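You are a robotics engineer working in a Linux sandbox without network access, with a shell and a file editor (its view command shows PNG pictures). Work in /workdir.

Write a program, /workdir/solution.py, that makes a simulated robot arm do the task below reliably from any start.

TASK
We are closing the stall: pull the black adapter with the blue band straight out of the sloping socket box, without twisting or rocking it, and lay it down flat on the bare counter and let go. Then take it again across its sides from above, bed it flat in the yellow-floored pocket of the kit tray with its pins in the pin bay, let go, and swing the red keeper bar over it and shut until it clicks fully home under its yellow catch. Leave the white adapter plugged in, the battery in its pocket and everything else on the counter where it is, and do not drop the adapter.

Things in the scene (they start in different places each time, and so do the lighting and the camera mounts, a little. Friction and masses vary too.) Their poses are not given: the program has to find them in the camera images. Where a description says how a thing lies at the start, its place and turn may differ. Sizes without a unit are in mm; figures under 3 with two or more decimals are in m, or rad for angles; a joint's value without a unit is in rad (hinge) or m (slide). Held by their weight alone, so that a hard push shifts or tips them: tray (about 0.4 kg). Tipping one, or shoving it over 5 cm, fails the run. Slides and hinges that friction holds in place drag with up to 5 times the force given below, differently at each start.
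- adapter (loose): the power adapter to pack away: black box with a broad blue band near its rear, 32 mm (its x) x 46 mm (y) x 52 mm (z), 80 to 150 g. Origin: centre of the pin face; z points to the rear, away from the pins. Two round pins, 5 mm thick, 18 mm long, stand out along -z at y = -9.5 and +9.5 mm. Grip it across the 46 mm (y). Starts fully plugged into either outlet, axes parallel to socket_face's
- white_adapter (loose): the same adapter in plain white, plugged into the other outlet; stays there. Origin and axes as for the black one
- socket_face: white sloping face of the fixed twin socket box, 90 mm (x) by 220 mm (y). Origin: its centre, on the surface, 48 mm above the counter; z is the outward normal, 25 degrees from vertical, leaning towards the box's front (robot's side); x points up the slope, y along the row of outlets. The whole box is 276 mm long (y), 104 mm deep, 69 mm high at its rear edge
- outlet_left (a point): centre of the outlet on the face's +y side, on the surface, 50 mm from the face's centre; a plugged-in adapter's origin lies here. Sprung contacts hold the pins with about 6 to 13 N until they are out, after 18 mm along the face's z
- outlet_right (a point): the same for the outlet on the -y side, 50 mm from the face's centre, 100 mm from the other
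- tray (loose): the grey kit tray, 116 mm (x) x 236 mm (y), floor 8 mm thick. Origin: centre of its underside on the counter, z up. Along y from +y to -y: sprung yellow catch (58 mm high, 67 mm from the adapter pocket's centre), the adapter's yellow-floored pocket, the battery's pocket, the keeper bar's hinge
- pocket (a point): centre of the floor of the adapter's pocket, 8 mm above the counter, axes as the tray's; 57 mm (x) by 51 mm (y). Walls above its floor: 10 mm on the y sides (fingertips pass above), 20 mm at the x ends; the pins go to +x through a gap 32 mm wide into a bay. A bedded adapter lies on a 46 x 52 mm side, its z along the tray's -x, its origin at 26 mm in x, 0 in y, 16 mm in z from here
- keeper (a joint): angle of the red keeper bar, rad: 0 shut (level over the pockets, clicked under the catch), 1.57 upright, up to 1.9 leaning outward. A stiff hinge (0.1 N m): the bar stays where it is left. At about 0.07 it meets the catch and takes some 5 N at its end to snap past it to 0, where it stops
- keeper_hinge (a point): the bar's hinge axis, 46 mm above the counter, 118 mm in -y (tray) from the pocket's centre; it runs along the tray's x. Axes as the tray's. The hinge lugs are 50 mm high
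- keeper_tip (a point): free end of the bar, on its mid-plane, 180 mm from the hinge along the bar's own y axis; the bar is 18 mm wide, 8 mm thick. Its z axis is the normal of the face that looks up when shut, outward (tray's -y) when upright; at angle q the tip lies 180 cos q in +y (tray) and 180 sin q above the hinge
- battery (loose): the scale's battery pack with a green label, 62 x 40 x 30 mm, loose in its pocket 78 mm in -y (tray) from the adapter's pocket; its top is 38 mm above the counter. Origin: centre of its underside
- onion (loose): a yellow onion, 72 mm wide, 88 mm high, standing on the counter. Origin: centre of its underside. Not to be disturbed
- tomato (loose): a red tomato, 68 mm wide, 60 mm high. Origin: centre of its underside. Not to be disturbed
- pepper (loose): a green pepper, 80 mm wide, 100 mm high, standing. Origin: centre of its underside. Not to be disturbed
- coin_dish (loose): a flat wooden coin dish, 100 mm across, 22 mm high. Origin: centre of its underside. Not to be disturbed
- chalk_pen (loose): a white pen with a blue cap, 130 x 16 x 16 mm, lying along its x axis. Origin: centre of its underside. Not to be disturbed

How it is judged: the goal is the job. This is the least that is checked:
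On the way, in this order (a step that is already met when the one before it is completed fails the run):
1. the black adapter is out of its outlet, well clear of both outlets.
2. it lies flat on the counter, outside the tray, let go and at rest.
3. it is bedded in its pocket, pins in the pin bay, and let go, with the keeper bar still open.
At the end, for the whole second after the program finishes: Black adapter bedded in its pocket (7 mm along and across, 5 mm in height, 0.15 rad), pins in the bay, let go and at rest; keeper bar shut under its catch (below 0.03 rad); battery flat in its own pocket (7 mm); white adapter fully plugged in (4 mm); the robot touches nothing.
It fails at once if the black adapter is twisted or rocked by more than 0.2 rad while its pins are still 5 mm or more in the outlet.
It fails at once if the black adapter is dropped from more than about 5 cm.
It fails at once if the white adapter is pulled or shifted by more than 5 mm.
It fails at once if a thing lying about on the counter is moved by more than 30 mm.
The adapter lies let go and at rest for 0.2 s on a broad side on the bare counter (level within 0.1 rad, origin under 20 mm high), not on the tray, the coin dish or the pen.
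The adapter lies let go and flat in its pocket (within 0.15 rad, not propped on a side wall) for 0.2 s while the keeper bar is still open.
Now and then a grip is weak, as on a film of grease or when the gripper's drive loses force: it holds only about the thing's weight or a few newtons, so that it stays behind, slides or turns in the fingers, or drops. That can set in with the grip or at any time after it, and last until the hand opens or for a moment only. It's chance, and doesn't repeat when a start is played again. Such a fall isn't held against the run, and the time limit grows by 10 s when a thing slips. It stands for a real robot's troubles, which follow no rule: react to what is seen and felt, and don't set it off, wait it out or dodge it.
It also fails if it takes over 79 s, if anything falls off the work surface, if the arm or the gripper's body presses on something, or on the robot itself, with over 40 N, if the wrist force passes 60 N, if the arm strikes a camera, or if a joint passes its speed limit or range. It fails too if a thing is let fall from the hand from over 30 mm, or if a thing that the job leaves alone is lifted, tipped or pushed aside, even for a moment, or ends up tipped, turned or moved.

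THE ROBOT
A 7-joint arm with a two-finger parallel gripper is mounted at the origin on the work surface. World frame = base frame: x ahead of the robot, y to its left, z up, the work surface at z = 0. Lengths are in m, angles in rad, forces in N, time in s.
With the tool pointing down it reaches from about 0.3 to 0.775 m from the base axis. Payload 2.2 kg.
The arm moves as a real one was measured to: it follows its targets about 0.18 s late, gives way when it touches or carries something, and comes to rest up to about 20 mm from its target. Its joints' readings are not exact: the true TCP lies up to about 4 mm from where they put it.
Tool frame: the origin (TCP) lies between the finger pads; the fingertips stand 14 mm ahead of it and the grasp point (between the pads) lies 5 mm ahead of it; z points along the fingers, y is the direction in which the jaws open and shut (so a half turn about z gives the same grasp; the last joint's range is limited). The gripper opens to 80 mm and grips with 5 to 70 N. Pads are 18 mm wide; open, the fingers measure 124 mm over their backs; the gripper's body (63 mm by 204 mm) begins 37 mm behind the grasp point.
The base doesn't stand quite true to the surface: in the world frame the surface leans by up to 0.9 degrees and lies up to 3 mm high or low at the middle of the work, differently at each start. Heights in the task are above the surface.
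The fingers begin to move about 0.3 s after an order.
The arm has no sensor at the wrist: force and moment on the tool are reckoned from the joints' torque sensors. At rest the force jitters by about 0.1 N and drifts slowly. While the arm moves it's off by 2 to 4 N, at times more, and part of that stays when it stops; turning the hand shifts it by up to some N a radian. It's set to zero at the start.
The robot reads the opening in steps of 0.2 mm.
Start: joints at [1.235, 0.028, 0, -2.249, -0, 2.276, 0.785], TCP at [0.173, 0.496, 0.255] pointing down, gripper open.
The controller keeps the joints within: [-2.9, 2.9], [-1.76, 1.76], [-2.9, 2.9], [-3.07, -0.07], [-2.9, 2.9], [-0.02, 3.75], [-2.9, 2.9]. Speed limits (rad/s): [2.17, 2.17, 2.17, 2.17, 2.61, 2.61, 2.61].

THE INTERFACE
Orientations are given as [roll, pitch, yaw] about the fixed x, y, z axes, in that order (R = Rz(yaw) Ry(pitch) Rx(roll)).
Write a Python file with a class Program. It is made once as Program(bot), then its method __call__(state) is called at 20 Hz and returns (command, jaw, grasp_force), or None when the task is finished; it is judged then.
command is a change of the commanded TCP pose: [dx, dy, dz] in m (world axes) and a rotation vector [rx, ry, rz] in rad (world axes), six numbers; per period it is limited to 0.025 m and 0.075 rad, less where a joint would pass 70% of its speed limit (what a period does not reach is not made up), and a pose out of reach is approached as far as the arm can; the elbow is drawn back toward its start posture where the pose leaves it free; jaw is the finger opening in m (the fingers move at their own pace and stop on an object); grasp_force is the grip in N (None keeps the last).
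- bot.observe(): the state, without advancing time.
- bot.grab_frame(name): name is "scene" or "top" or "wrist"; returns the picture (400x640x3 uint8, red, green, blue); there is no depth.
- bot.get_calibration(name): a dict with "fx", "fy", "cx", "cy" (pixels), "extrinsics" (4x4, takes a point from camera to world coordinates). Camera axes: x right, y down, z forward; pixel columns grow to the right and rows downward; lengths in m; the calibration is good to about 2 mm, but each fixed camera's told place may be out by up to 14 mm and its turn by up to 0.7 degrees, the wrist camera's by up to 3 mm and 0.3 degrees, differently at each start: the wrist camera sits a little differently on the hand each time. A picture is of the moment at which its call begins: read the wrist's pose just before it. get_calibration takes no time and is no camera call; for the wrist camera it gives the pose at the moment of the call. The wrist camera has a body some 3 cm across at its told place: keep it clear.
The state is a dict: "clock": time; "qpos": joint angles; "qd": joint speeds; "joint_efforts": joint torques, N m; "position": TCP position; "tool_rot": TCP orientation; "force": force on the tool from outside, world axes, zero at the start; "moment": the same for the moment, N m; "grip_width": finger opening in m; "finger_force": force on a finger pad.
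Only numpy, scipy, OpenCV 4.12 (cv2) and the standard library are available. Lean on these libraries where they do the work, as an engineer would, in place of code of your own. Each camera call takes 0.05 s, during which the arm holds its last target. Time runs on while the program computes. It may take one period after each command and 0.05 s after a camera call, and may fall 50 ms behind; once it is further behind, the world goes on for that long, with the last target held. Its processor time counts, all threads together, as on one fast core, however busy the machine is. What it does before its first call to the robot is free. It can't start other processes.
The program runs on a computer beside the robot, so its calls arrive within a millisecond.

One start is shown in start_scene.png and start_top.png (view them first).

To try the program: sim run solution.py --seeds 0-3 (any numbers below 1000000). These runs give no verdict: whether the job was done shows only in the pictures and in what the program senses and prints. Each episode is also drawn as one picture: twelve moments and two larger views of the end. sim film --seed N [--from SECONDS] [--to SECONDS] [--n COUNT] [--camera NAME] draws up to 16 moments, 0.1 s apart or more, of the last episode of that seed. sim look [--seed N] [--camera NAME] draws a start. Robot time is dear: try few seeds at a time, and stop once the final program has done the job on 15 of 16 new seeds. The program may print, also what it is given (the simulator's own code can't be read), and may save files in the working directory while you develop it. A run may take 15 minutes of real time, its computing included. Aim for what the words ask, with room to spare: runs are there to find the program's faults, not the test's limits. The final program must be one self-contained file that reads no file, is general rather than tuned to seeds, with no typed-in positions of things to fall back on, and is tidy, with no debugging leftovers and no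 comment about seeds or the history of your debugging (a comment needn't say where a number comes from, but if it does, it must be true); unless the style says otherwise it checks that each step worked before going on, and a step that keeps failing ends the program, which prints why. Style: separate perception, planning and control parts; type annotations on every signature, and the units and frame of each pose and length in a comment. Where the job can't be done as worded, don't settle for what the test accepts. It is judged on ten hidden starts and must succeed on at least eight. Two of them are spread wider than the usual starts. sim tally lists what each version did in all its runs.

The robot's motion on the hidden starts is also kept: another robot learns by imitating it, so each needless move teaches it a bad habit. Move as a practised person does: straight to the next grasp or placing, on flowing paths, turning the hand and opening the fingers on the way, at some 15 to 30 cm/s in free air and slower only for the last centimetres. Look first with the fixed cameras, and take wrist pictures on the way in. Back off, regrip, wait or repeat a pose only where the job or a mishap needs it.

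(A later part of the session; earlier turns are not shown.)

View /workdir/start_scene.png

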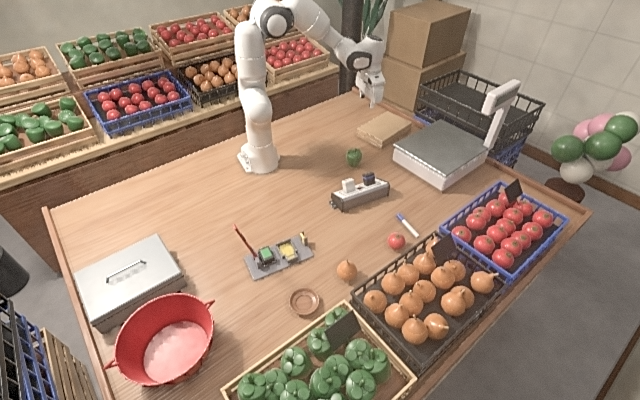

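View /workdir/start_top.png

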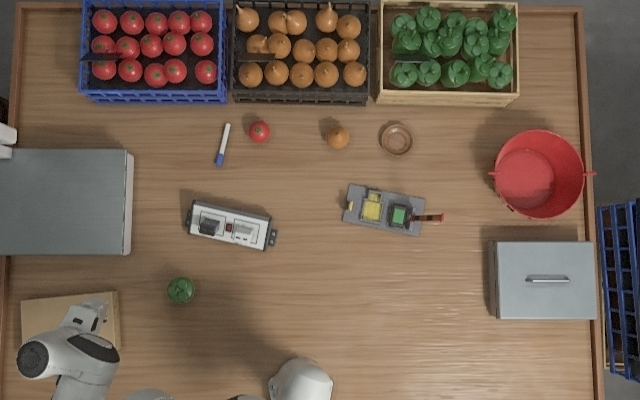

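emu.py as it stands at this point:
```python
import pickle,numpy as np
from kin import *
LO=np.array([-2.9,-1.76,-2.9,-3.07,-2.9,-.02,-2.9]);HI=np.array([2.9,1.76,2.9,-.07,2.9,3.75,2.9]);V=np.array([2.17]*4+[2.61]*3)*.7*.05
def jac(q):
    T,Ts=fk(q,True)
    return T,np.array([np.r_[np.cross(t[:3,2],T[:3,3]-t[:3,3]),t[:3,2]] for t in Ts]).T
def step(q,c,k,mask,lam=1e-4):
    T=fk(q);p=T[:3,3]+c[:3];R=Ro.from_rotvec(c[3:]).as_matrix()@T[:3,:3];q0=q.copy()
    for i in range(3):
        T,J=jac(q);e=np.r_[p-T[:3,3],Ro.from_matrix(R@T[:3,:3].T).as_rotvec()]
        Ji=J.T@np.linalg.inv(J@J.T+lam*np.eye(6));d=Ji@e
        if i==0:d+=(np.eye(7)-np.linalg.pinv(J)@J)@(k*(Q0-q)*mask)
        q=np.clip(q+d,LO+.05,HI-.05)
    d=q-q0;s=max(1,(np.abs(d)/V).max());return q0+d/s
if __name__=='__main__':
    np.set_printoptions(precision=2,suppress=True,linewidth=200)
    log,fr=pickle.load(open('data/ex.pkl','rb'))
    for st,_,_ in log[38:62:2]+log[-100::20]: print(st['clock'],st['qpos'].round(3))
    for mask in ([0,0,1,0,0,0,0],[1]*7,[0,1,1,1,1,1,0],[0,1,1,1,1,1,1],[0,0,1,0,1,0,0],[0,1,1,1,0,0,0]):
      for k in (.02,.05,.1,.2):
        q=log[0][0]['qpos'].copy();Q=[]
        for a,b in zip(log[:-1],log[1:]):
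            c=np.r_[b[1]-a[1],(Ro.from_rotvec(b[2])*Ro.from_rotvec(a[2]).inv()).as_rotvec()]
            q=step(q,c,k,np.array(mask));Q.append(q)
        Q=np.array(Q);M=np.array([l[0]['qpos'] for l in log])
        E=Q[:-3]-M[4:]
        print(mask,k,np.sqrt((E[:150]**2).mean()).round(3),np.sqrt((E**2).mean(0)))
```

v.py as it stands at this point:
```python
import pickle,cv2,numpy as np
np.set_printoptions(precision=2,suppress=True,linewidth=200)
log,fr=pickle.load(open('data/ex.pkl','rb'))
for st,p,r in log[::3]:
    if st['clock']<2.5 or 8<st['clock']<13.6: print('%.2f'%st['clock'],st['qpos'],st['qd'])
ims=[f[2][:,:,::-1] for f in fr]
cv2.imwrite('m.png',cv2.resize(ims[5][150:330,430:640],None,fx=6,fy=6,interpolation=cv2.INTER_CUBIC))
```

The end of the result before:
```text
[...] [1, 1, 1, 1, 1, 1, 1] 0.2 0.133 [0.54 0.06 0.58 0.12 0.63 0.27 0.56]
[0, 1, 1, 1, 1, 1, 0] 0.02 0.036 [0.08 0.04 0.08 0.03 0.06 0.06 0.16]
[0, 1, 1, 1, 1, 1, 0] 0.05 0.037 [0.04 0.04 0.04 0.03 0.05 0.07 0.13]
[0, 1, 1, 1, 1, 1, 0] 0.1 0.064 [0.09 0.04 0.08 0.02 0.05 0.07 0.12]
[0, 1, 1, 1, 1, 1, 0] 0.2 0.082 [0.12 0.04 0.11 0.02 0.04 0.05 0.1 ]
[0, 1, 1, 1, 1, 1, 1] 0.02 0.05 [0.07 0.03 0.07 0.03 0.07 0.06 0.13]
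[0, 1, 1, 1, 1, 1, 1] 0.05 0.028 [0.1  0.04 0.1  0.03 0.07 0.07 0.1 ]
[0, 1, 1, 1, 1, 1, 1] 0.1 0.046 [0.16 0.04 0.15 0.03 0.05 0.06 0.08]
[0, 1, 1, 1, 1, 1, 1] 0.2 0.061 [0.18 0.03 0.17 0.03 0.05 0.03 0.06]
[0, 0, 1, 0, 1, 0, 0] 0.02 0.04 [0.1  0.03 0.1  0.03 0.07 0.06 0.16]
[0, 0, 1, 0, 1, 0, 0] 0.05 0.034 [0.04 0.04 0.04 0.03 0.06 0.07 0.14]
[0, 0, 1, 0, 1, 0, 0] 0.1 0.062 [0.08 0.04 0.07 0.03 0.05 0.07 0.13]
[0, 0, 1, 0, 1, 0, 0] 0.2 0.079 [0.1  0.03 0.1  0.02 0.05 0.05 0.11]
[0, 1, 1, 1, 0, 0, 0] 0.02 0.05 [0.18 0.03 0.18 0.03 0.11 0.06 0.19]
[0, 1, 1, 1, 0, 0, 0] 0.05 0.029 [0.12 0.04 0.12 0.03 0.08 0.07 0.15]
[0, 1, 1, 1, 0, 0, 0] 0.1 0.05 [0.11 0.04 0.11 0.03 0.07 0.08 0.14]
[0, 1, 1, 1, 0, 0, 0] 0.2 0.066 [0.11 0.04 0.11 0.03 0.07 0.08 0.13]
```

```bash
cd /workdir; cat > emu2.py <<'E'
from emu import *
np.set_printoptions(precision=2,suppress=True,linewidth=200)
M=np.array([0,1,1,1,1,1,0])
def go(q,path):
    Q=[]
    for (p0,R0),(p1,R1) in zip(path[:-1],path[1:]):
        q=step(q,np.r_[p1-p0,Ro.from_matrix(R1@R0.T).as_rotvec()],.04,M);Q.append(q)
    return np.array(Q)
ss=lambda u:(lambda v:v*v*(3-2*v))(np.clip(u,0,1))
for box,by,th0,lay in [((.45,.26),-.3,-30,(.45,.03)),((.45,.3),.3,-30,(.6,.05)),((.65,.15),-.3,-20,(.5,0)),((.42,.3),-.3,-35,(.35,.1))]:
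  for err,roll in((0,0),(.05,0),(-.05,0),(0,.03),(.2,0),(.6,0),(-.6,0),(1.,0),(-1,0)):
    p0=np.r_[box,.13];q,e=ik(p0,tool(by,np.radians(th0)));az=np.arctan2(lay[1],lay[0])+err
    path=[]
    for u in np.r_[np.linspace(0,1,55),np.ones(40)]:
        a=ss(u/.7);p=np.r_[p0[:2]+(np.array(lay)-p0[:2])*a,.13+(.016-.13)*ss((u-.45)/.55)]
        path.append((p,Ro.from_euler('x',roll*u).as_matrix()@tool(by+(az-by)*a,np.radians(th0+65*ss(u/.95)))))
    Q=go(q,path);print(box,lay,err,roll,Q[54],Q[-1],'vmax',(np.abs(np.diff(Q,axis=0))/V).max().round(2),'lost',(np.linalg.norm(fk(Q[-1])[:3,3]-p)*1000).round(1))
E
python3 emu2.py
```

```text
(0.45, 0.26) (0.45, 0.03) 0 0 [ 0.07  0.67 -0.01 -2.69 -0.    3.7   0.79] [ 0.07  0.67 -0.   -2.69  0.    3.7   0.79] vmax 0.72 lost 60.6
(0.45, 0.26) (0.45, 0.03) 0.05 0 [-0.06  0.68  0.1  -2.69 -0.01  3.7   0.67] [-0.04  0.67  0.08 -2.69 -0.04  3.7   0.71] vmax 0.98 lost 60.0
(0.45, 0.26) (0.45, 0.03) -0.05 0 [ 0.21  0.68 -0.12 -2.69  0.    3.7   0.91] [ 0.18  0.67 -0.08 -2.69  0.04  3.7   0.87] vmax 0.72 lost 60.0
(0.45, 0.26) (0.45, 0.03) 0 0.03 [-0.08  0.68  0.13 -2.69  0.01  3.7   0.71] [-0.05  0.67  0.09 -2.69 -0.03  3.7   0.76] vmax 1.0 lost 60.2
(0.45, 0.26) (0.45, 0.03) 0.2 0 [-0.39  0.63  0.42 -2.7   0.08  3.7   0.34] [-0.26  0.61  0.26 -2.7  -0.08  3.7   0.52] vmax 1.0 lost 20.4
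(0.45, 0.26) (0.45, 0.03) 0.6 0 [-0.16  0.39  0.34 -2.42  1.92  3.05 -1.6 ] [ 0.21  0.36 -0.02 -2.44  1.88  2.93 -1.48] vmax 1.0 lost 38.7
(0.45, 0.26) (0.45, 0.03) -0.6 0 [ 1.14  0.81 -1.   -2.63 -0.66  3.55  2.4 ] [ 0.99  0.66 -0.74 -2.68 -0.05  3.51  1.8 ] vmax 1.0 lost 18.4
(0.45, 0.26) (0.45, 0.03) 1.0 0 [-0.24  0.44  0.35 -2.44  1.58  2.87 -1.66] [-0.1   0.43  0.2  -2.44  1.61  2.81 -1.66] vmax 1.0 lost 22.0
(0.45, 0.26) (0.45, 0.03) -1 0 [ 0.8   0.57 -0.66 -2.42 -1.53  2.92  2.85] [ 0.49  0.48 -0.36 -2.42 -1.62  2.77  2.85] vmax 1.0 lost 1.6
(0.45, 0.3) (0.6, 0.05) 0 0 [ 0.05  0.77  0.05 -2.24  0.06  3.62  0.71] [ 0.07  0.77  0.02 -2.24  0.02  3.62  0.76] vmax 0.59 lost 0.0
(0.45, 0.3) (0.6, 0.05) 0.05 0 [-0.04  0.77  0.12 -2.24  0.05  3.62  0.62] [ 0.    0.77  0.07 -2.24 -0.01  3.62  0.7 ] vmax 0.59 lost 0.0
(0.45, 0.3) (0.6, 0.05) -0.05 0 [ 0.13  0.77 -0.02 -2.24  0.07  3.62  0.79] [ 0.14  0.77 -0.04 -2.24  0.05  3.62  0.82] vmax 0.59 lost 0.0
(0.45, 0.3) (0.6, 0.05) 0 0.03 [-0.03  0.77  0.12 -2.24  0.07  3.62  0.67] [ 0.01  0.77  0.07 -2.24  0.    3.62  0.75] vmax 0.59 lost 0.0
(0.45, 0.3) (0.6, 0.05) 0.2 0 [-0.27  0.8   0.33 -2.24  0.05  3.58  0.35] [-0.21  0.79  0.25 -2.24 -0.08  3.59  0.5 ] vmax 0.56 lost 0.0
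(0.45, 0.3) (0.6, 0.05) 0.6 0 [-0.67  0.91  0.72 -2.2   0.28  3.36 -0.46] [-0.66  0.9   0.66 -2.21  0.01  3.36 -0.21] vmax 0.74 lost 0.0
(0.45, 0.3) (0.6, 0.05) -0.6 0 [ 0.82  0.9  -0.66 -2.21 -0.02  3.36  1.79] [ 0.82  0.89 -0.63 -2.21  0.1   3.36  1.68] vmax 0.46 lost 0.0
(0.45, 0.3) (0.6, 0.05) 1.0 0 [-0.6   0.83  0.65 -2.08  0.67  2.96 -1.13] [-0.64  0.85  0.69 -2.09  0.57  2.98 -1.05] vmax 0.87 lost 0.0
(0.45, 0.3) (0.6, 0.05) -1 0 [ 0.89  0.89 -0.74 -2.11 -0.32  3.01  2.44] [ 0.89  0.9  -0.74 -2.11 -0.32  3.01  2.43] vmax 0.62 lost 0.0
(0.65, 0.15) (0.5, 0) 0 0 [ 0.08  0.79 -0.08 -2.56 -0.02  3.7   0.85] [ 0.06  0.79 -0.05 -2.56  0.02  3.7   0.81] vmax 0.75 lost 96.7
(0.65, 0.15) (0.5, 0) 0.05 0 [-0.04  0.79  0.01 -2.56 -0.05  3.7   0.75] [-0.05  0.79  0.03 -2.56 -0.04  3.7   0.73] vmax 0.74 lost 96.1
(0.65, 0.15) (0.5, 0) -0.05 0 [ 0.21  0.8  -0.17 -2.56  0.02  3.7   0.96] [ 0.17  0.8  -0.13 -2.56  0.07  3.7   0.9 ] vmax 0.76 lost 95.4
(0.65, 0.15) (0.5, 0) 0 0.03 [-0.02  0.79  0.   -2.56 -0.03  3.7   0.81] [-0.03  0.79  0.01 -2.56 -0.02  3.7   0.79] vmax 0.75 lost 96.5
(0.65, 0.15) (0.5, 0) 0.2 0 [-0.41  0.81  0.29 -2.55 -0.15  3.7   0.44] [-0.38  0.81  0.26 -2.55 -0.18  3.7   0.48] vmax 1.0 lost 80.0
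(0.65, 0.15) (0.5, 0) 0.6 0 [-1.    0.94  0.82 -2.53  0.02  3.63 -0.33] [-0.89  0.86  0.67 -2.52 -0.25  3.64 -0.03] vmax 1.0 lost 15.2
(0.65, 0.15) (0.5, 0) -0.6 0 [ 1.13  1.04 -0.91 -2.53 -0.11  3.62  2.15] [ 1.02  0.94 -0.74 -2.53  0.23  3.63  1.78] vmax 1.0 lost 7.5
(0.65, 0.15) (0.5, 0) 1.0 0 [-1.07  0.91  0.98 -2.37  0.85  3.19 -1.36] [-1.12  0.95  0.96 -2.43  0.4   3.23 -0.98] vmax 1.0 lost 17.7
(0.65, 0.15) (0.5, 0) -1 0 [ 1.19  0.99 -1.01 -2.4  -0.8   3.15  2.82] [ 1.24  1.03 -0.99 -2.44 -0.41  3.19  2.5 ] vmax 1.0 lost 0.6
(0.42, 0.3) (0.35, 0.1) 0 0 [ 0.54  0.54 -0.25 -2.91 -0.13  3.7   0.99] [ 0.43  0.53 -0.12 -2.91 -0.    3.7   0.87] vmax 1.0 lost 35.8
(0.42, 0.3) (0.35, 0.1) 0.05 0 [ 0.12  0.51  0.17 -2.91  0.07  3.7   0.65] [ 0.19  0.51  0.09 -2.91 -0.    3.7   0.73] vmax 1.0 lost 28.3
(0.42, 0.3) (0.35, 0.1) -0.05 0 [ 1.01  0.35 -0.85 -2.84 -0.83  3.5   1.65] [ 0.66  0.25 -0.39 -2.91 -0.25  3.45  1.14] vmax 1.0 lost 54.1
(0.42, 0.3) (0.35, 0.1) 0 0.03 [-0.33  0.32  0.75 -2.87  0.67  3.5   0.2 ] [-0.01  0.25  0.32 -2.92  0.21  3.47  0.61] vmax 1.0 lost 53.0
(0.42, 0.3) (0.35, 0.1) 0.2 0 [ 0.4   0.21  0.11 -2.63  1.87  3.17 -1.04] [ 0.69  0.2  -0.17 -2.65  1.82  3.12 -0.96] vmax 1.0 lost 65.1
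(0.42, 0.3) (0.35, 0.1) 0.6 0 [ 0.46  0.24 -0.01 -2.65  1.87  3.   -1.43] [ 0.59  0.24 -0.14 -2.65  1.86  2.97 -1.4 ] vmax 1.0 lost 44.4
(0.42, 0.3) (0.35, 0.1) -0.6 0 [ 0.21  0.25 -0.03 -2.64 -1.92  2.96  2.85] [ 0.06  0.25  0.12 -2.65 -1.91  2.92  2.82] vmax 1.0 lost 37.8
(0.42, 0.3) (0.35, 0.1) 1.0 0 [ 0.35  0.27  0.03 -2.65  1.66  2.85 -1.63] [ 0.37  0.27  0.01 -2.65  1.66  2.85 -1.63] vmax 1.0 lost 29.6
(0.42, 0.3) (0.35, 0.1) -1 0 [ 0.38  0.3  -0.11 -2.65 -1.7   2.8   2.85] [ 0.32  0.3  -0.04 -2.65 -1.7   2.78  2.85] vmax 1.0 lost 17.8
```

```bash
cd /workdir; cat > emu2.py <<'E'
from emu import *
np.set_printoptions(precision=2,suppress=True,linewidth=200)
M=np.array([0,1,1,1,1,1,0])
def go(q,path):
    Q=[]
    for (p0,R0),(p1,R1) in zip(path[:-1],path[1:]):
        q=step(q,np.r_[p1-p0,Ro.from_matrix(R1@R0.T).as_rotvec()],.04,M);Q.append(q)
    return np.array(Q)
ss=lambda u:(lambda v:v*v*(3-2*v))(np.clip(u,0,1))
box,by=(.5,.26),-.2
for th0 in (-20,-30):
 for r in (.33,.38,.45,.52,.6):
  for psi in (60,75,90,105):
    lay=np.array([r*np.cos(.15),r*np.sin(.15)])
    p0=np.r_[box,.13];q,e=ik(p0,tool(by,np.radians(th0)));az=.15+np.radians(psi)
    path=[]
    for u in np.r_[np.linspace(0,1,60),np.ones(20)]:
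        a=ss(u/.8);p=np.r_[p0[:2]+(lay-p0[:2])*a,.13+(.016-.13)*ss((u-.5)/.5)]
        path.append((p,tool(by+(az-by)*a,np.radians(th0+65*ss(u/.9)))))
    Q=go(q,path);print(th0,r,psi,Q[-1],'q6max %.2f'%Q[:,5].max(),'vmax',(np.abs(np.diff(Q,axis=0))/V).max(0)[[0,4,6]].round(2),'lost',(np.linalg.norm(fk(Q[-1])[:3,3]-p)*1000).round(1),'sv %.3f'%np.linalg.svd(jac(Q[-1])[1])[1][-1])
E
python3 emu2.py
```

```text
-20 0.33 60 [ 0.32  0.29 -0.05 -2.63  1.96  2.74 -1.72] q6max 3.01 vmax [0.18 0.93 1.  ] lost 68.4 sv 0.122
-20 0.33 75 [ 0.16  0.31  0.04 -2.64  1.67  2.66 -1.74] q6max 2.94 vmax [0.2  0.83 1.  ] lost 60.2 sv 0.130
-20 0.33 90 [ 0.03  0.34  0.11 -2.62  1.36  2.61 -1.72] q6max 2.89 vmax [0.21 0.75 1.  ] lost 55.0 sv 0.145
-20 0.33 105 [-0.05  0.37  0.15 -2.58  1.05  2.55 -1.67] q6max 2.84 vmax [0.21 0.67 1.  ] lost 52.3 sv 0.172
-20 0.38 60 [ 0.17  0.34  0.07 -2.54  1.87  2.76 -1.7 ] q6max 3.00 vmax [0.28 0.89 1.  ] lost 55.2 sv 0.123
-20 0.38 75 [-0.    0.37  0.17 -2.54  1.56  2.68 -1.7 ] q6max 2.93 vmax [0.27 0.8  1.  ] lost 47.9 sv 0.137
-20 0.38 90 [-0.11  0.4   0.23 -2.52  1.23  2.61 -1.65] q6max 2.87 vmax [0.27 0.71 1.  ] lost 43.9 sv 0.161
-20 0.38 105 [-0.16  0.43  0.24 -2.48  0.92  2.53 -1.6 ] q6max 2.82 vmax [0.26 0.64 1.  ] lost 42.1 sv 0.198
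-20 0.45 60 [-0.12  0.45  0.31 -2.41  1.72  2.8  -1.7 ] q6max 2.99 vmax [0.51 0.8  1.  ] lost 37.7 sv 0.121
-20 0.45 75 [-0.27  0.49  0.39 -2.4   1.34  2.73 -1.62] q6max 2.91 vmax [0.44 0.72 1.  ] lost 32.5 sv 0.146
-20 0.45 90 [-0.31  0.52  0.38 -2.37  1.    2.62 -1.54] q6max 2.85 vmax [0.4  0.64 1.  ] lost 30.3 sv 0.185
-20 0.45 105 [-0.28  0.54  0.33 -2.31  0.74  2.49 -1.51] q6max 2.79 vmax [0.37 0.57 1.  ] lost 29.8 sv 0.204
-20 0.52 60 [-0.91  0.93  0.93 -2.39  0.44  3.19 -0.99] q6max 3.19 vmax [0.93 0.64 1.  ] lost 17.4 sv 0.193
-20 0.52 75 [-0.57  0.69  0.65 -2.26  0.92  2.8  -1.44] q6max 2.88 vmax [0.62 0.6  1.  ] lost 19.3 sv 0.164
-20 0.52 90 [-0.43  0.66  0.48 -2.19  0.75  2.57 -1.43] q6max 2.81 vmax [0.53 0.54 1.  ] lost 20.0 sv 0.189
-20 0.52 105 [-0.34  0.68  0.38 -2.1   0.58  2.4  -1.44] q6max 2.76 vmax [0.48 0.48 1.  ] lost 21.2 sv 0.194
-20 0.6 60 [-0.8   1.01  0.86 -2.12  0.4   3.01 -1.05] q6max 3.01 vmax [0.96 0.48 1.  ] lost 5.4 sv 0.186
-20 0.6 75 [-0.58  0.86  0.64 -2.01  0.63  2.69 -1.3 ] q6max 2.83 vmax [0.73 0.46 1.  ] lost 9.4 sv 0.175
-20 0.6 90 [-0.43  0.83  0.48 -1.9   0.57  2.45 -1.35] q6max 2.76 vmax [0.62 0.42 1.  ] lost 12.6 sv 0.177
-20 0.6 105 [-0.33  0.85  0.39 -1.79  0.46  2.25 -1.4 ] q6max 2.70 vmax [0.55 0.38 1.  ] lost 15.5 sv 0.170
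-30 0.33 60 [ 0.36  0.26 -0.08 -2.68  1.82  2.8  -1.7 ] q6max 2.95 vmax [0.2 0.9 1. ] lost 48.9 sv 0.105
-30 0.33 75 [ 0.22  0.28  0.01 -2.67  1.56  2.74 -1.74] q6max 2.88 vmax [0.15 0.79 1.  ] lost 42.7 sv 0.112
-30 0.33 90 [ 0.1   0.3   0.08 -2.66  1.28  2.69 -1.74] q6max 2.82 vmax [0.16 0.69 1.  ] lost 39.4 sv 0.126
-30 0.33 105 [ 0.03  0.32  0.12 -2.64  0.99  2.64 -1.71] q6max 2.77 vmax [0.17 0.6  1.  ] lost 38.4 sv 0.150
-30 0.38 60 [ 0.17  0.33  0.07 -2.57  1.72  2.81 -1.66] q6max 2.93 vmax [0.2  0.86 1.  ] lost 38.3 sv 0.107
-30 0.38 75 [ 0.02  0.35  0.16 -2.57  1.43  2.76 -1.67] q6max 2.86 vmax [0.22 0.76 1.  ] lost 33.1 sv 0.121
-30 0.38 90 [-0.07  0.37  0.21 -2.56  1.12  2.7  -1.64] q6max 2.80 vmax [0.22 0.66 1.  ] lost 30.9 sv 0.146
-30 0.38 105 [-0.1   0.39  0.21 -2.53  0.84  2.63 -1.61] q6max 2.75 vmax [0.22 0.58 1.  ] lost 30.6 sv 0.182
-30 0.45 60 [-0.15  0.45  0.34 -2.43  1.52  2.87 -1.62] q6max 2.91 vmax [0.38 0.77 1.  ] lost 23.5 sv 0.107
-30 0.45 75 [-0.26  0.47  0.39 -2.43  1.16  2.8  -1.55] q6max 2.83 vmax [0.35 0.68 1.  ] lost 20.5 sv 0.138
-30 0.45 90 [-0.26  0.49  0.35 -2.4   0.87  2.68 -1.51] q6max 2.76 vmax [0.34 0.59 1.  ] lost 19.8 sv 0.180
-30 0.45 105 [-0.22  0.51  0.3  -2.35  0.64  2.57 -1.51] q6max 2.71 vmax [0.32 0.52 1.  ] lost 20.7 sv 0.203
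-30 0.52 60 [-0.68  0.74  0.78 -2.34  0.73  3.08 -1.17] q6max 3.08 vmax [0.68 0.63 1.  ] lost 9.2 sv 0.153
-30 0.52 75 [-0.46  0.64  0.55 -2.27  0.79  2.81 -1.36] q6max 2.81 vmax [0.54 0.57 1.  ] lost 10.1 sv 0.168
-30 0.52 90 [-0.35  0.62  0.42 -2.2   0.64  2.62 -1.4 ] q6max 2.71 vmax [0.47 0.5  1.  ] lost 11.5 sv 0.189
-30 0.52 105 [-0.27  0.63  0.34 -2.13  0.49  2.47 -1.45] q6max 2.66 vmax [0.42 0.44 1.  ] lost 13.6 sv 0.195
-30 0.6 60 [-0.6   0.85  0.69 -2.09  0.49  2.95 -1.02] q6max 2.95 vmax [0.71 0.47 1.  ] lost 0.4 sv 0.174
-30 0.6 75 [-0.45  0.79  0.53 -2.    0.56  2.7  -1.22] q6max 2.72 vmax [0.61 0.43 1.  ] lost 2.6 sv 0.176
-30 0.6 90 [-0.34  0.78  0.41 -1.91  0.48  2.49 -1.32] q6max 2.64 vmax [0.54 0.39 1.  ] lost 5.5 sv 0.178
-30 0.6 105 [-0.26  0.8   0.33 -1.82  0.39  2.32 -1.4 ] q6max 2.59 vmax [0.48 0.35 1.  ] lost 8.7 sv 0.172
```

```bash
cd /workdir; cat > v.py <<'E'
import pickle,cv2,numpy as np
log,fr=pickle.load(open('data/ex.pkl','rb'))
ims=[f[2][:,:,::-1] for f in fr]
cv2.imwrite('m.png',cv2.resize(ims[0][0:220,60:480],None,fx=4,fy=4,interpolation=cv2.INTER_CUBIC))
cv2.imwrite('m2.png',cv2.resize(ims[2][80:310,200:520],None,fx=4,fy=4,interpolation=cv2.INTER_CUBIC))
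L=[]
for s in (0,2,3,9):
    d=pickle.load(open(f'data/s{s}.pkl','rb'))['wrist'][:,:,::-1]
    L.append(cv2.resize(np.hstack([d[290:,100:240],d[290:,450:590]]),None,fx=3,fy=3,interpolation=cv2.INTER_CUBIC))
cv2.imwrite('m3.png',np.vstack([np.hstack(L[:2]),np.hstack(L[2:])]))
E
python3 v.py
```

View /workdir/m.png

View /workdir/m2.png

View /workdir/m3.png

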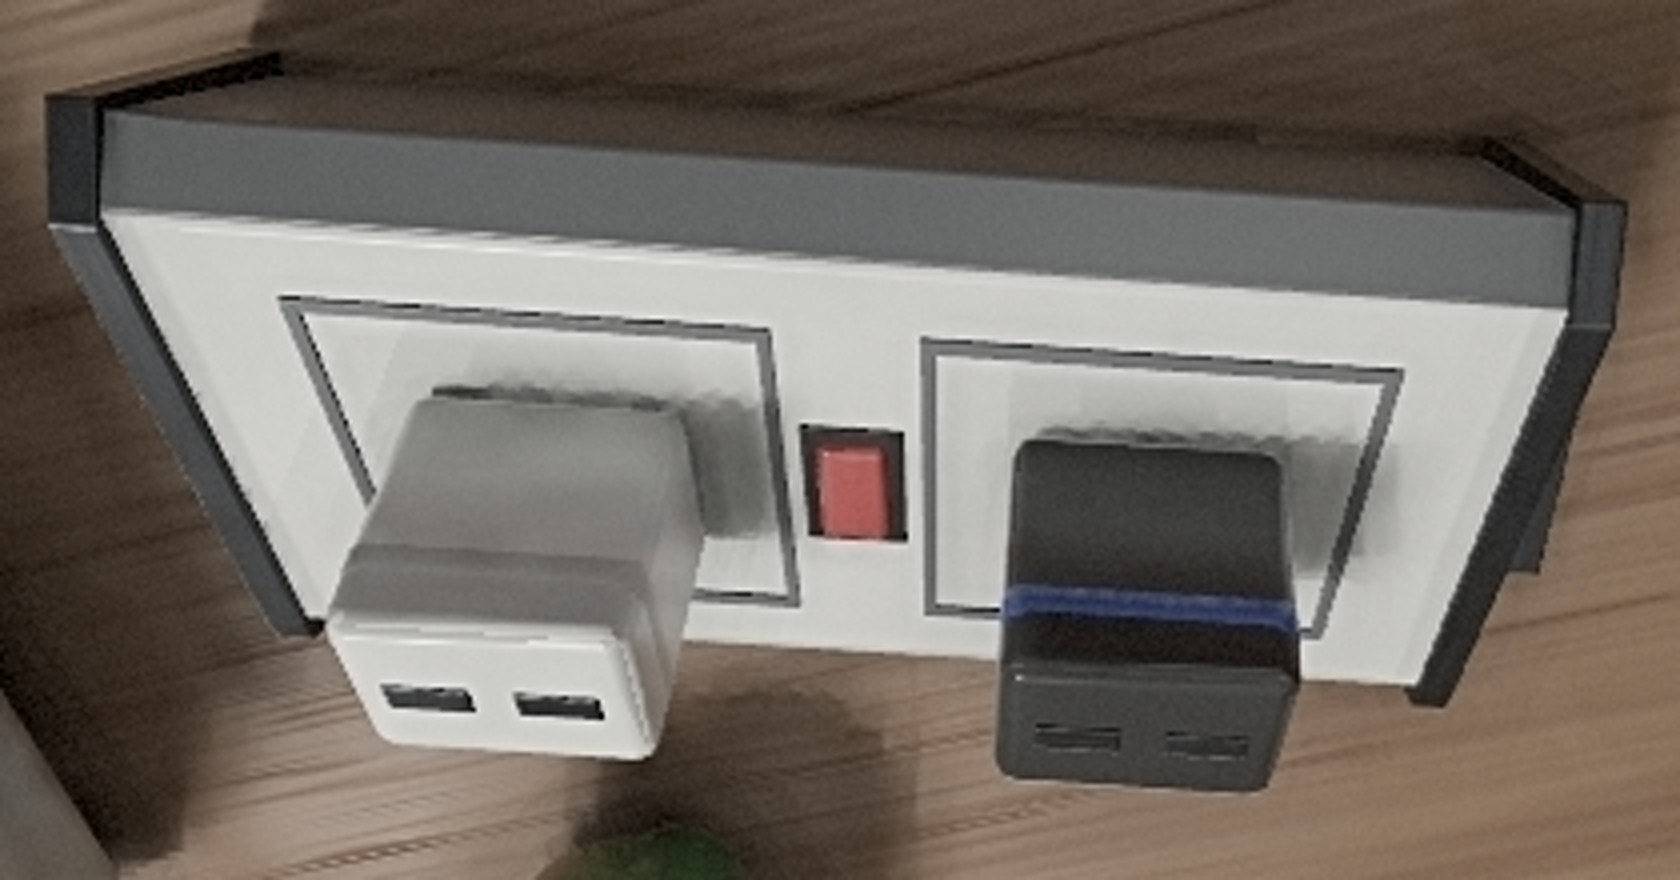

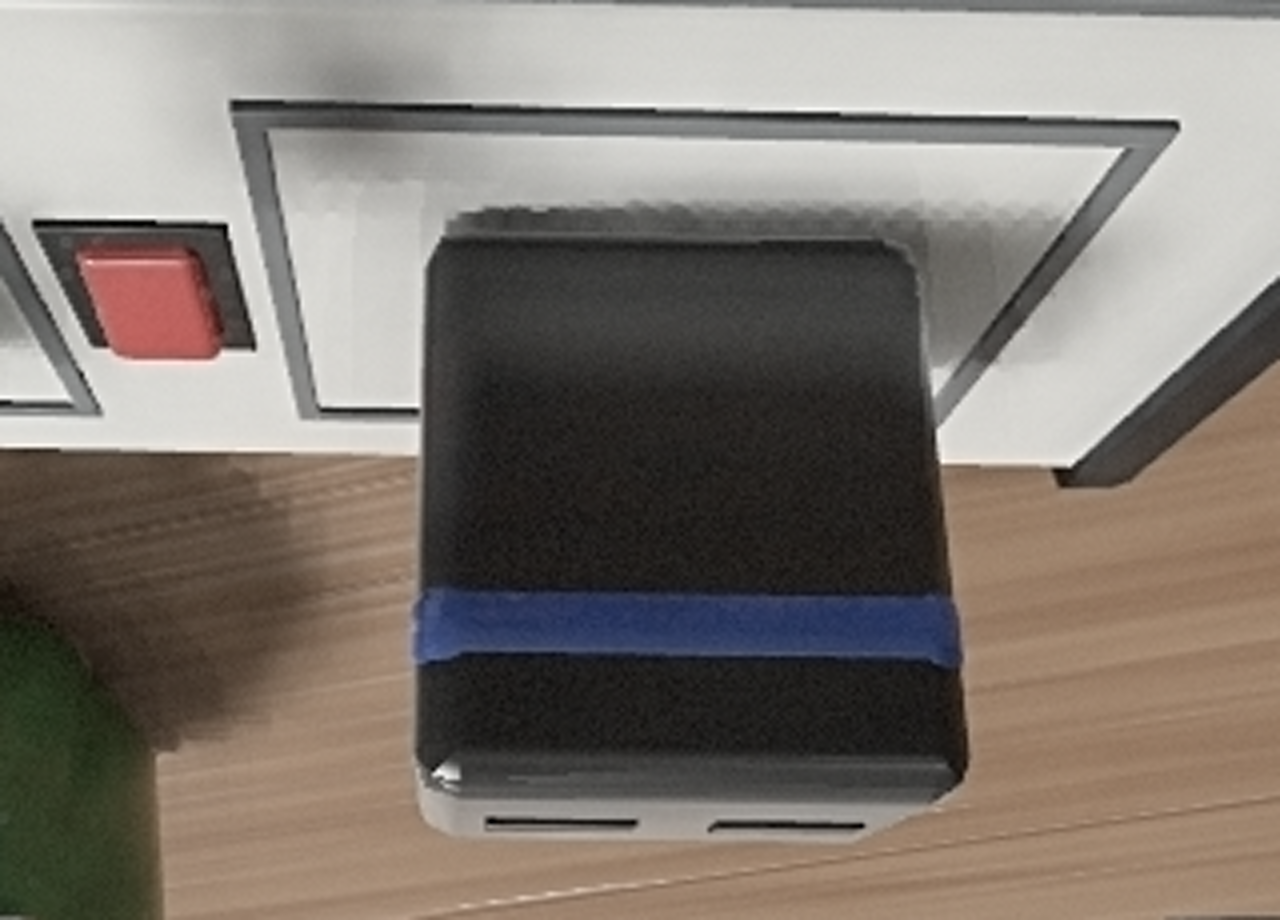

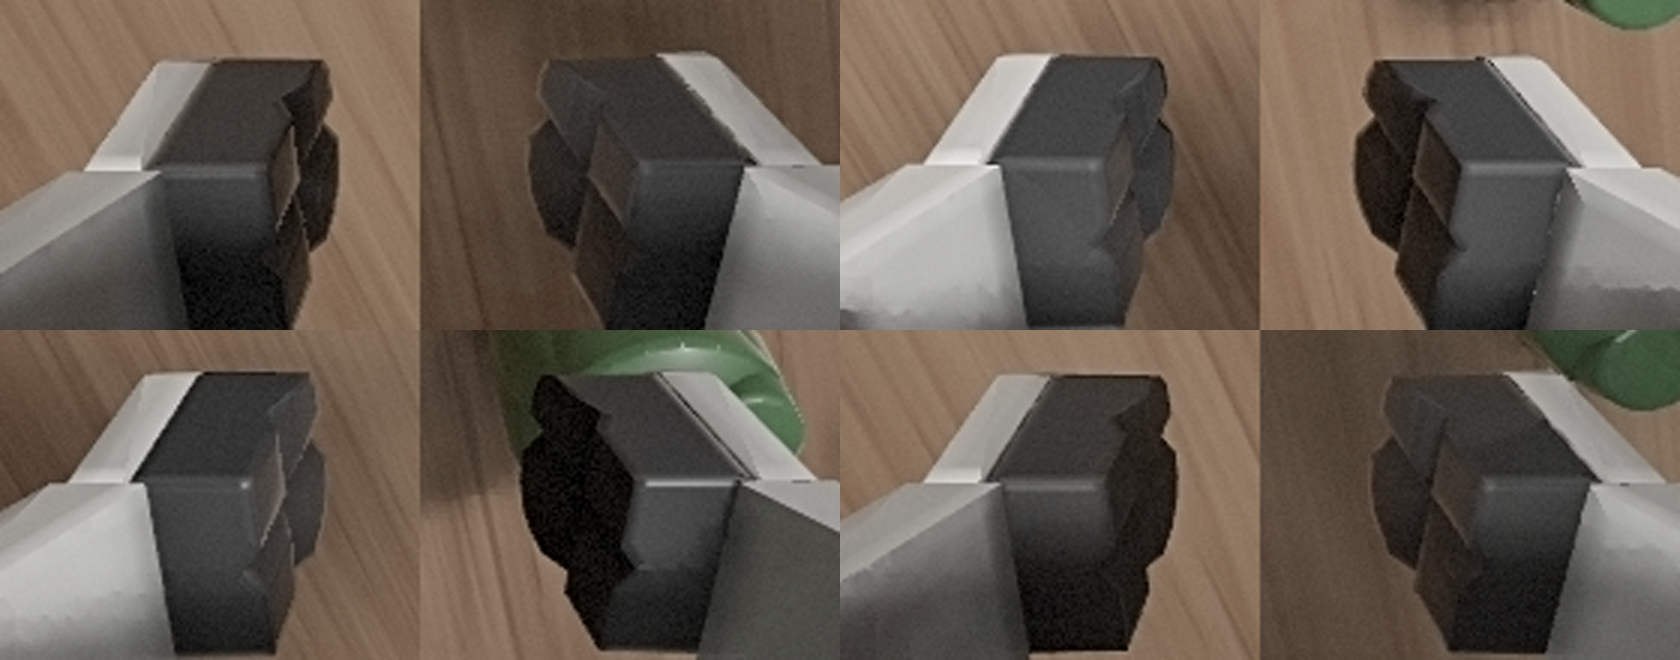

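```bash
cd /workdir; cat > v.py <<'E'
import pickle,cv2,numpy as np
from scipy.optimize import least_squares
from scipy.spatial.transform import Rotation as Ro
np.set_printoptions(precision=2,suppress=True,linewidth=200)
log,fr=pickle.load(open('data/ex.pkl','rb'))
def proj(cal,P):
    T=cal['extrinsics'];c=(P-T[:3,3])@T[:3,:3];return c[:,:2]/c[:,2:]*cal['fx']+[cal['cx'],cal['cy']]
a=lambda x,y:((x+.5)/4-.5+60,(y+.5)/4-.5)
b=lambda x,y:((x+.5)/4-.5+200,(y+.5)/4-.5+80)
def pts(x):
    hx,hy,W,Hr,Hf=x[6:]
    return [(0,[Hr,W],a(103,212)),(0,[Hr,-W],a(1567,310)),(0,[-Hf,-W],a(1420,685)),
    (0,[hx,.05+hy],a(279,296)),(0,[hx,.05-hy],a(771,328)),(0,[-hx,.05-hy],a(800,606)),(0,[hx,-.05+hy],a(920,338)),(0,[-hx,-.05+hy],a(925,614)),(0,[hx,-.05-hy],a(1404,369)),(0,[-hx,-.05-hy],a(1320,638)),
    (2,[hx,-.05+hy],b(230,101)),(2,[hx,-.05-hy],b(1180,122)),(2,[-hx,-.05+hy],b(301,419)),(2,[-hx,.05-hy],b(102,415)),(2,[-Hf,-W],b(1068,466))]
def res(x):
    R=Ro.from_euler('xyz',x[3:6])
    return np.concatenate([proj(fr[i][0],(R.apply(np.r_[p,0])+x[:3])[None])[0]-uv for i,p,uv in pts(x)])
r=least_squares(res,[.45,.3,.048,0,-.43,-.28,.035,.035,.11,.045,.045]);x=r.x
print(x[:3]*1000,np.degrees(x[3:6]),x[6:]*1000,r.fun)
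R=Ro.from_euler('xyz',x[3:6])
def rect(i,o,ex,ey,nx,ny,s=.0002):
    U,V=np.meshgrid((np.arange(nx)-nx/2)*s,(np.arange(ny)-ny/2)*s)
    P=o+U.reshape(-1,1)*ex+V.reshape(-1,1)*ey
    uv=proj(fr[i][0],P).reshape(ny,nx,2).astype('f');return cv2.remap(fr[i][2][:,:,::-1].copy(),uv,None,cv2.INTER_CUBIC)
M=R.as_matrix()
A=rect(0,x[:3],-M[:,1],-M[:,0],1400,600)
B=np.hstack([rect(i,x[:3]+M@[.016,-.05,.026],-M[:,1],M[:,2],700,400,.0002) for i in (1,2)])
# tray
c=lambda x,y:((x+.5)/6-.5+430,(y+.5)/6-.5+150)
tp=[([.058,.118,.008],c(128,205)),([-.058,.118,.008],c(165,978))]
cal=fr[5][0];T=cal['extrinsics']
def ray(uv,z):
    d=T[:3,:3]@np.r_[(np.array(uv)-[cal['cx'],cal['cy']])/cal['fx'],1];return T[:3,3]+d*(z-T[2,3])/d[2]
for z in (.004,.008,.012):print(np.linalg.norm(ray(tp[0][1],z)-ray(tp[1][1],z)))
z0=.008;p0,p1=ray(tp[0][1],z0),ray(tp[1][1],z0);ex=(p0-p1)/np.linalg.norm(p0-p1);ey=np.cross([0,0,1],ex);o=(p0+p1)/2
for n,uv,z in [('floor -x-y',c(912,780),0),('floor +x-y',c(920,422),0),('bay floor',c(853,255),0),('bay floor',c(853,370),0),('strip',c(853,400),0),('+y top in',c(595,490),.01),('+y top in',c(595,855),.01),('+y top out',c(560,855),.01),('-y top in',c(960,797),.01),('-y top out',c(995,797),.01),('gap+y',c(711,472),.02),('gap-y',c(960,437),.02),('bay top in',c(711,275),.02),('bay top in',c(960,238),.02),('bay top out',c(1002,197),.02),('-x top',c(607,903),.02),('-x top out',c(607,922),.02),('-x top in',c(1040,835),.02),('catch',c(463,720),.046),('catch',c(463,925),.046),('cheek',c(335,712),.05),('cheek',c(430,735),.05),('cheek foot',c(172,575),0),('cheek foot',c(190,790),0)]:
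    q=ray(uv,z0+z)-o;print(n,np.array([q@ex,q@ey])*1000)
cv2.imwrite('m.png',np.vstack([A,B]))
E
python3 v.py
```

View /workdir/m.png

```text
[446.72 296.28  54.36] [ -1.12 -25.14 -17.85] [ 31.89  38.05 108.87  46.11  43.37] [-0.41 -0.14 -1.07 -0.05 -1.58  0.9  -0.44  1.42 -1.4   1.56 -0.38  0.99 -0.5   1.61 -0.34  1.01 -0.67  1.92  0.11  1.41  1.01 -1.86  2.28 -1.02 -0.36 -1.27 -1.47 -1.33  1.53 -0.03]
0.11568554000754601
0.11412152710576591
0.11255751420398574
floor -x-y [ -42.05 -109.6 ]
floor +x-y [  11.82 -109.17]
bay floor [ 36.97 -99.11]
bay floor [ 20.64 -99.49]
strip [ 16.31 -99.59]
+y top in [ 12.29 -57.3 ]
+y top in [-41.07 -57.19]
+y top out [-40.34 -52.24]
-y top in [ -39.88 -108.94]
-y top out [ -40.61 -113.94]
gap+y [ 16.64 -66.55]
gap-y [ 16.86 -99.39]
bay top in [ 42.89 -66.3 ]
bay top in [ 43.42 -98.49]
bay top out [  48.04 -103.76]
-x top [-42.46 -52.82]
-x top out [-45.28 -52.82]
-x top in [ -41.23 -112.38]
catch [  0.16 -19.62]
catch [-26.67 -19.22]
cheek [ 5.39 -2.33]
cheek [  0.88 -13.52]
cheek foot [ 4.16 -3.67]
cheek foot [-28.32  -4.85]
```

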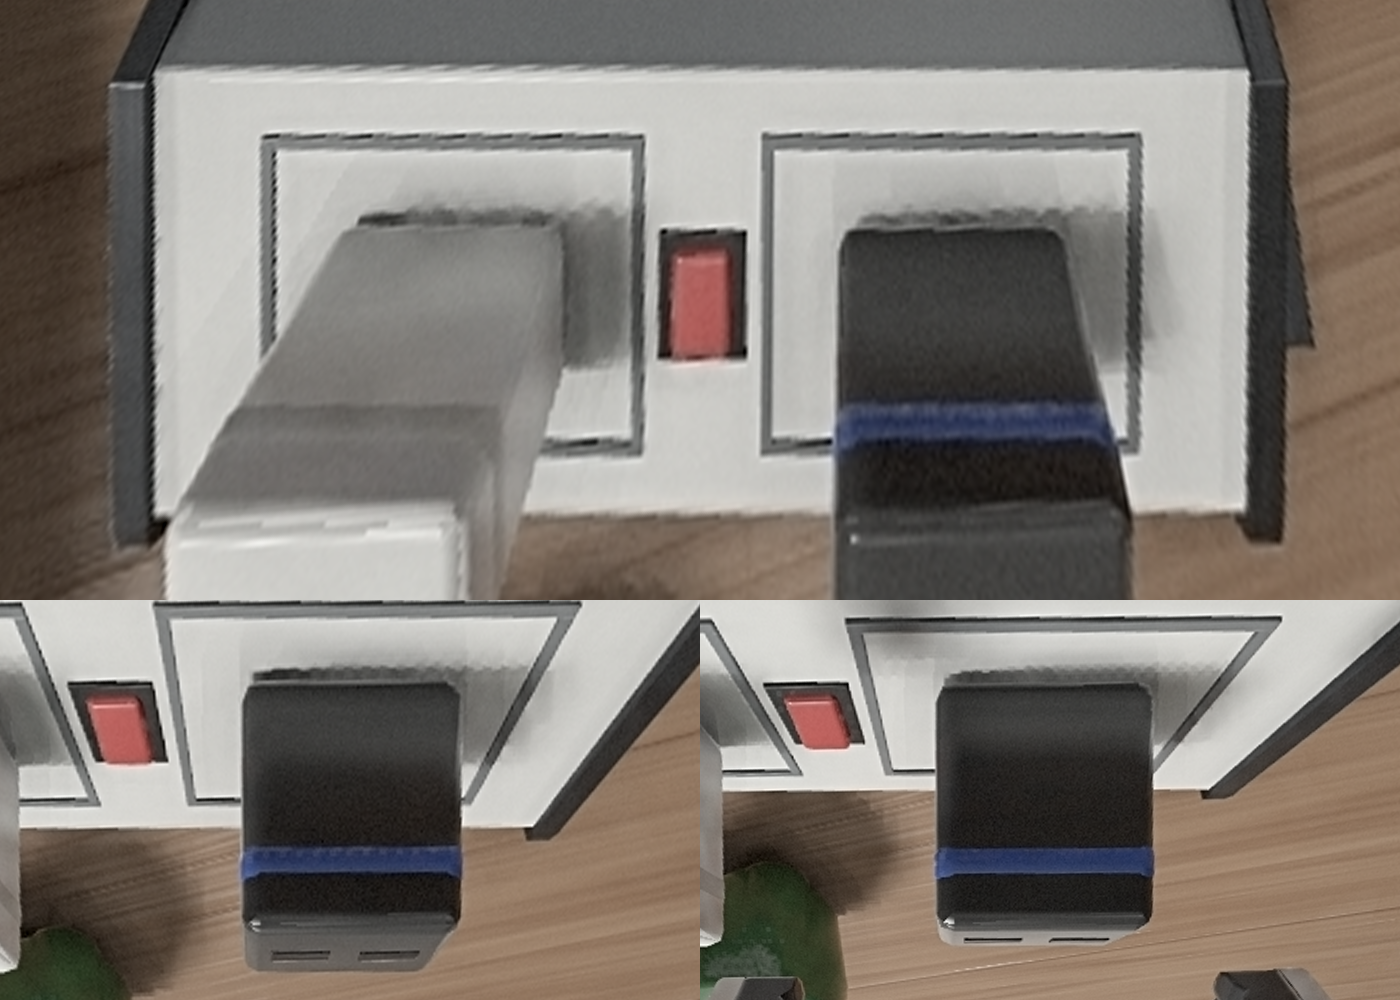

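```bash
cd /workdir; cat > v.py <<'E'
import pickle,cv2,numpy as np
from scipy.spatial.transform import Rotation as Ro
from scipy.signal import lfilter
np.set_printoptions(precision=2,suppress=True,linewidth=200)
# finger features over starts
out=[]
for s in range(16):
    d=pickle.load(open(f'data/s{s}.pkl','rb'));g=d['wrist'].astype('f').mean(2);cal=d['wrist_cal']
    def edge(prof,sign,o):
        dd=np.gradient(prof)*sign;i=np.argmax(dd[1:-1])+1;a,b,c=dd[i-1:i+2];return o+i+.5*(a-c)/(a-2*b+c)
    r=[]
    for v in (322,338):
        r+= [edge(g[v,135:190],-1,135),edge(g[v,510:570],1,510)]
    ul=int(r[0]);ur=int(r[1])
    r+=[edge(g[298:322,ul+14:ul+34].mean(1),-1,298),edge(g[298:322,ur-34:ur-14].mean(1),-1,298)]
    out.append(r);print(s,np.array(r),(r[0]+r[1])/2,r[1]-r[0],cal['fx'],cal['cx'],d['state']['grip_width'])
print(np.mean(out,0),np.std(out,0))
log,fr=pickle.load(open('data/ex.pkl','rb'))
# straightness
g=fr[2][2].astype('f').mean(2)
for im,lo,hi,sign in((2,55,100,1),(1,30,75,1)):
    g=fr[im][2].astype('f').mean(2)
    us=np.arange(10,520,10);vs=np.array([edge(g[lo:hi,u-2:u+3].mean(1),sign,lo) for u in us]);p=np.polyfit(us,vs,2);print(p*[1e4,1,1],(vs-np.polyval(np.polyfit(us,vs,1),us)))
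C=np.array([l[1] for l in log[:150]]);M=np.array([l[0]['position'] for l in log[:150]])
for dl in (0,1,2):
  for a in (.2,.25,.3,.35,.4,.5):
    F=lfilter([a],[1,a-1],C-C[0],axis=0)+C[0];F=np.vstack([F[:1]]*dl+[F])[:150];E=M-F;print(dl,a,np.std(E,0)*1000)
E
python3 v.py
```

```text
0 [162.85 543.46 152.97 555.91 309.11 308.57] 353.15699481219053 380.6128401905298 377.9497970204632 318.5783251672453 0.08058499999999999
1 [149.09 533.23 138.65 542.81 307.67 307.29] 341.1632480993867 384.1375561505556 377.9497970204632 318.5783251672453 0.08058499999999999
2 [161.36 537.26 151.4  551.09 308.1  309.49] 349.31226256489754 375.89952552318573 377.9497970204632 318.5783251672453 0.08058499999999999
3 [154.47 546.82 143.97 561.45 303.28 304.21] 350.6422024741769 392.3540566712618 377.9497970204632 318.5783251672453 0.08058499999999999
4 [153.24 546.01 154.36 545.18 300.19 303.86] 349.62193888402544 392.76846793247387 377.9497970204632 318.5783251672453 0.08058499999999999
5 [151.27 553.68 148.4  551.71 300.18 302.06] 352.47222062945366 402.41069889068604 377.9497970204632 318.5783251672453 0.08058499999999999
6 [158.41 547.89 148.1  562.95 307.17 306.57] 353.15088050067425 389.4835792481899 377.9497970204632 318.5783251672453 0.08058499999999999
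7 [150.77 541.83 140.35 554.   303.23 303.55] 346.298938408494 391.0645435452461 377.9497970204632 318.5783251672453 0.08058499999999999
8 [151.46 537.26 140.99 549.92 305.39 307.33] 344.3615859001875 385.79912117123604 377.9497970204632 318.5783251672453 0.08058499999999999
9 [158.56 547.11 148.64 561.75 304.27 304.64] 352.83619506657124 388.5473900735378 377.9497970204632 318.5783251672453 0.08058499999999999
10 [152.66 531.42 141.63 543.04 305.48 304.89] 342.0417128652334 378.7578440606594 377.9497970204632 318.5783251672453 0.08058499999999999
11 [162.85 537.14 152.89 551.09 306.65 308.53] 349.99711602926254 374.28576812148094 377.9497970204632 318.5783251672453 0.08058499999999999
12 [151.04 546.92 140.88 560.88 302.89 303.16] 348.9817289970815 395.88502659648657 377.9497970204632 318.5783251672453 0.08058499999999999
13 [159.9  549.74 150.66 563.57 305.19 306.08] 354.81875190883875 389.84307865798473 377.9497970204632 318.5783251672453 0.08058499999999999
14 [161.4  542.97 151.7  556.91 307.71 307.66] 352.18458994012326 381.5715608354658 377.9497970204632 318.5783251672453 0.08058499999999999
15 [141.36 536.17 181.79 549.35 304.57 304.16] 338.768358707428 394.81022161245346 377.9497970204632 318.5783251672453 0.08058499999999999
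[155.04 542.43 149.21 553.85 305.07 305.75] [5.82 6.18 9.82 6.75 2.58 2.16]
[ 0.12  0.02 71.8 ] [ 1.43  1.37  1.29  1.17  1.45  1.39  1.35 -2.37 -2.52  1.18  1.14 -2.42 -2.58 -2.77  1.06  1.05 -2.62 -2.82  0.95  0.91 -2.69 -2.86  0.86  0.8   0.67  0.51  0.65  0.53  0.46  0.4   0.48  0.42  0.38
  0.27  0.17  0.47  0.33  0.28  0.13  0.34  0.21  0.11  0.02 -0.03  0.08 -0.03 -0.11 -0.2  -0.02 -0.13 -0.16]
[ 0.43 -0.03 59.66] [-14.89 -14.5  -14.15  11.04 -13.26  11.92  12.24  12.41  13.07  13.38  13.62 -13.63  14.47  14.82 -12.38 -12.22  15.94  16.21 -10.98 -10.8   17.65  -9.75  -9.59  -6.15  -5.56  -5.2   -4.96  -4.57
  -4.16  -3.94  -3.6   -3.11  -2.74  -2.42  -2.15  -1.62  -1.33  -0.98  -0.52  -0.21   0.15   0.45   0.99   1.37   1.67   2.1    2.39   2.79   3.12   3.61   3.96]
0 0.2 [4.37 4.91 3.4 ]
0 0.25 [2.37 5.34 4.02]
0 0.3 [2.71 6.44 4.73]
0 0.35 [3.78 7.49 5.35]
0 0.4 [4.76 8.37 5.88]
0 0.5 [6.26 9.69 6.7 ]
1 0.2 [7.22 5.41 2.9 ]
1 0.25 [4.47 4.2  2.93]
1 0.3 [2.9  4.41 3.33]
1 0.35 [2.33 5.08 3.79]
1 0.4 [2.51 5.78 4.22]
1 0.5 [3.47 6.95 4.93]
2 0.2 [10.28  7.17  3.24]
2 0.25 [7.44 4.93 2.65]
2 0.3 [5.55 3.87 2.54]
2 0.35 [4.26 3.63 2.68]
2 0.4 [3.4  3.81 2.92]
2 0.5 [2.57 4.53 3.41]
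```

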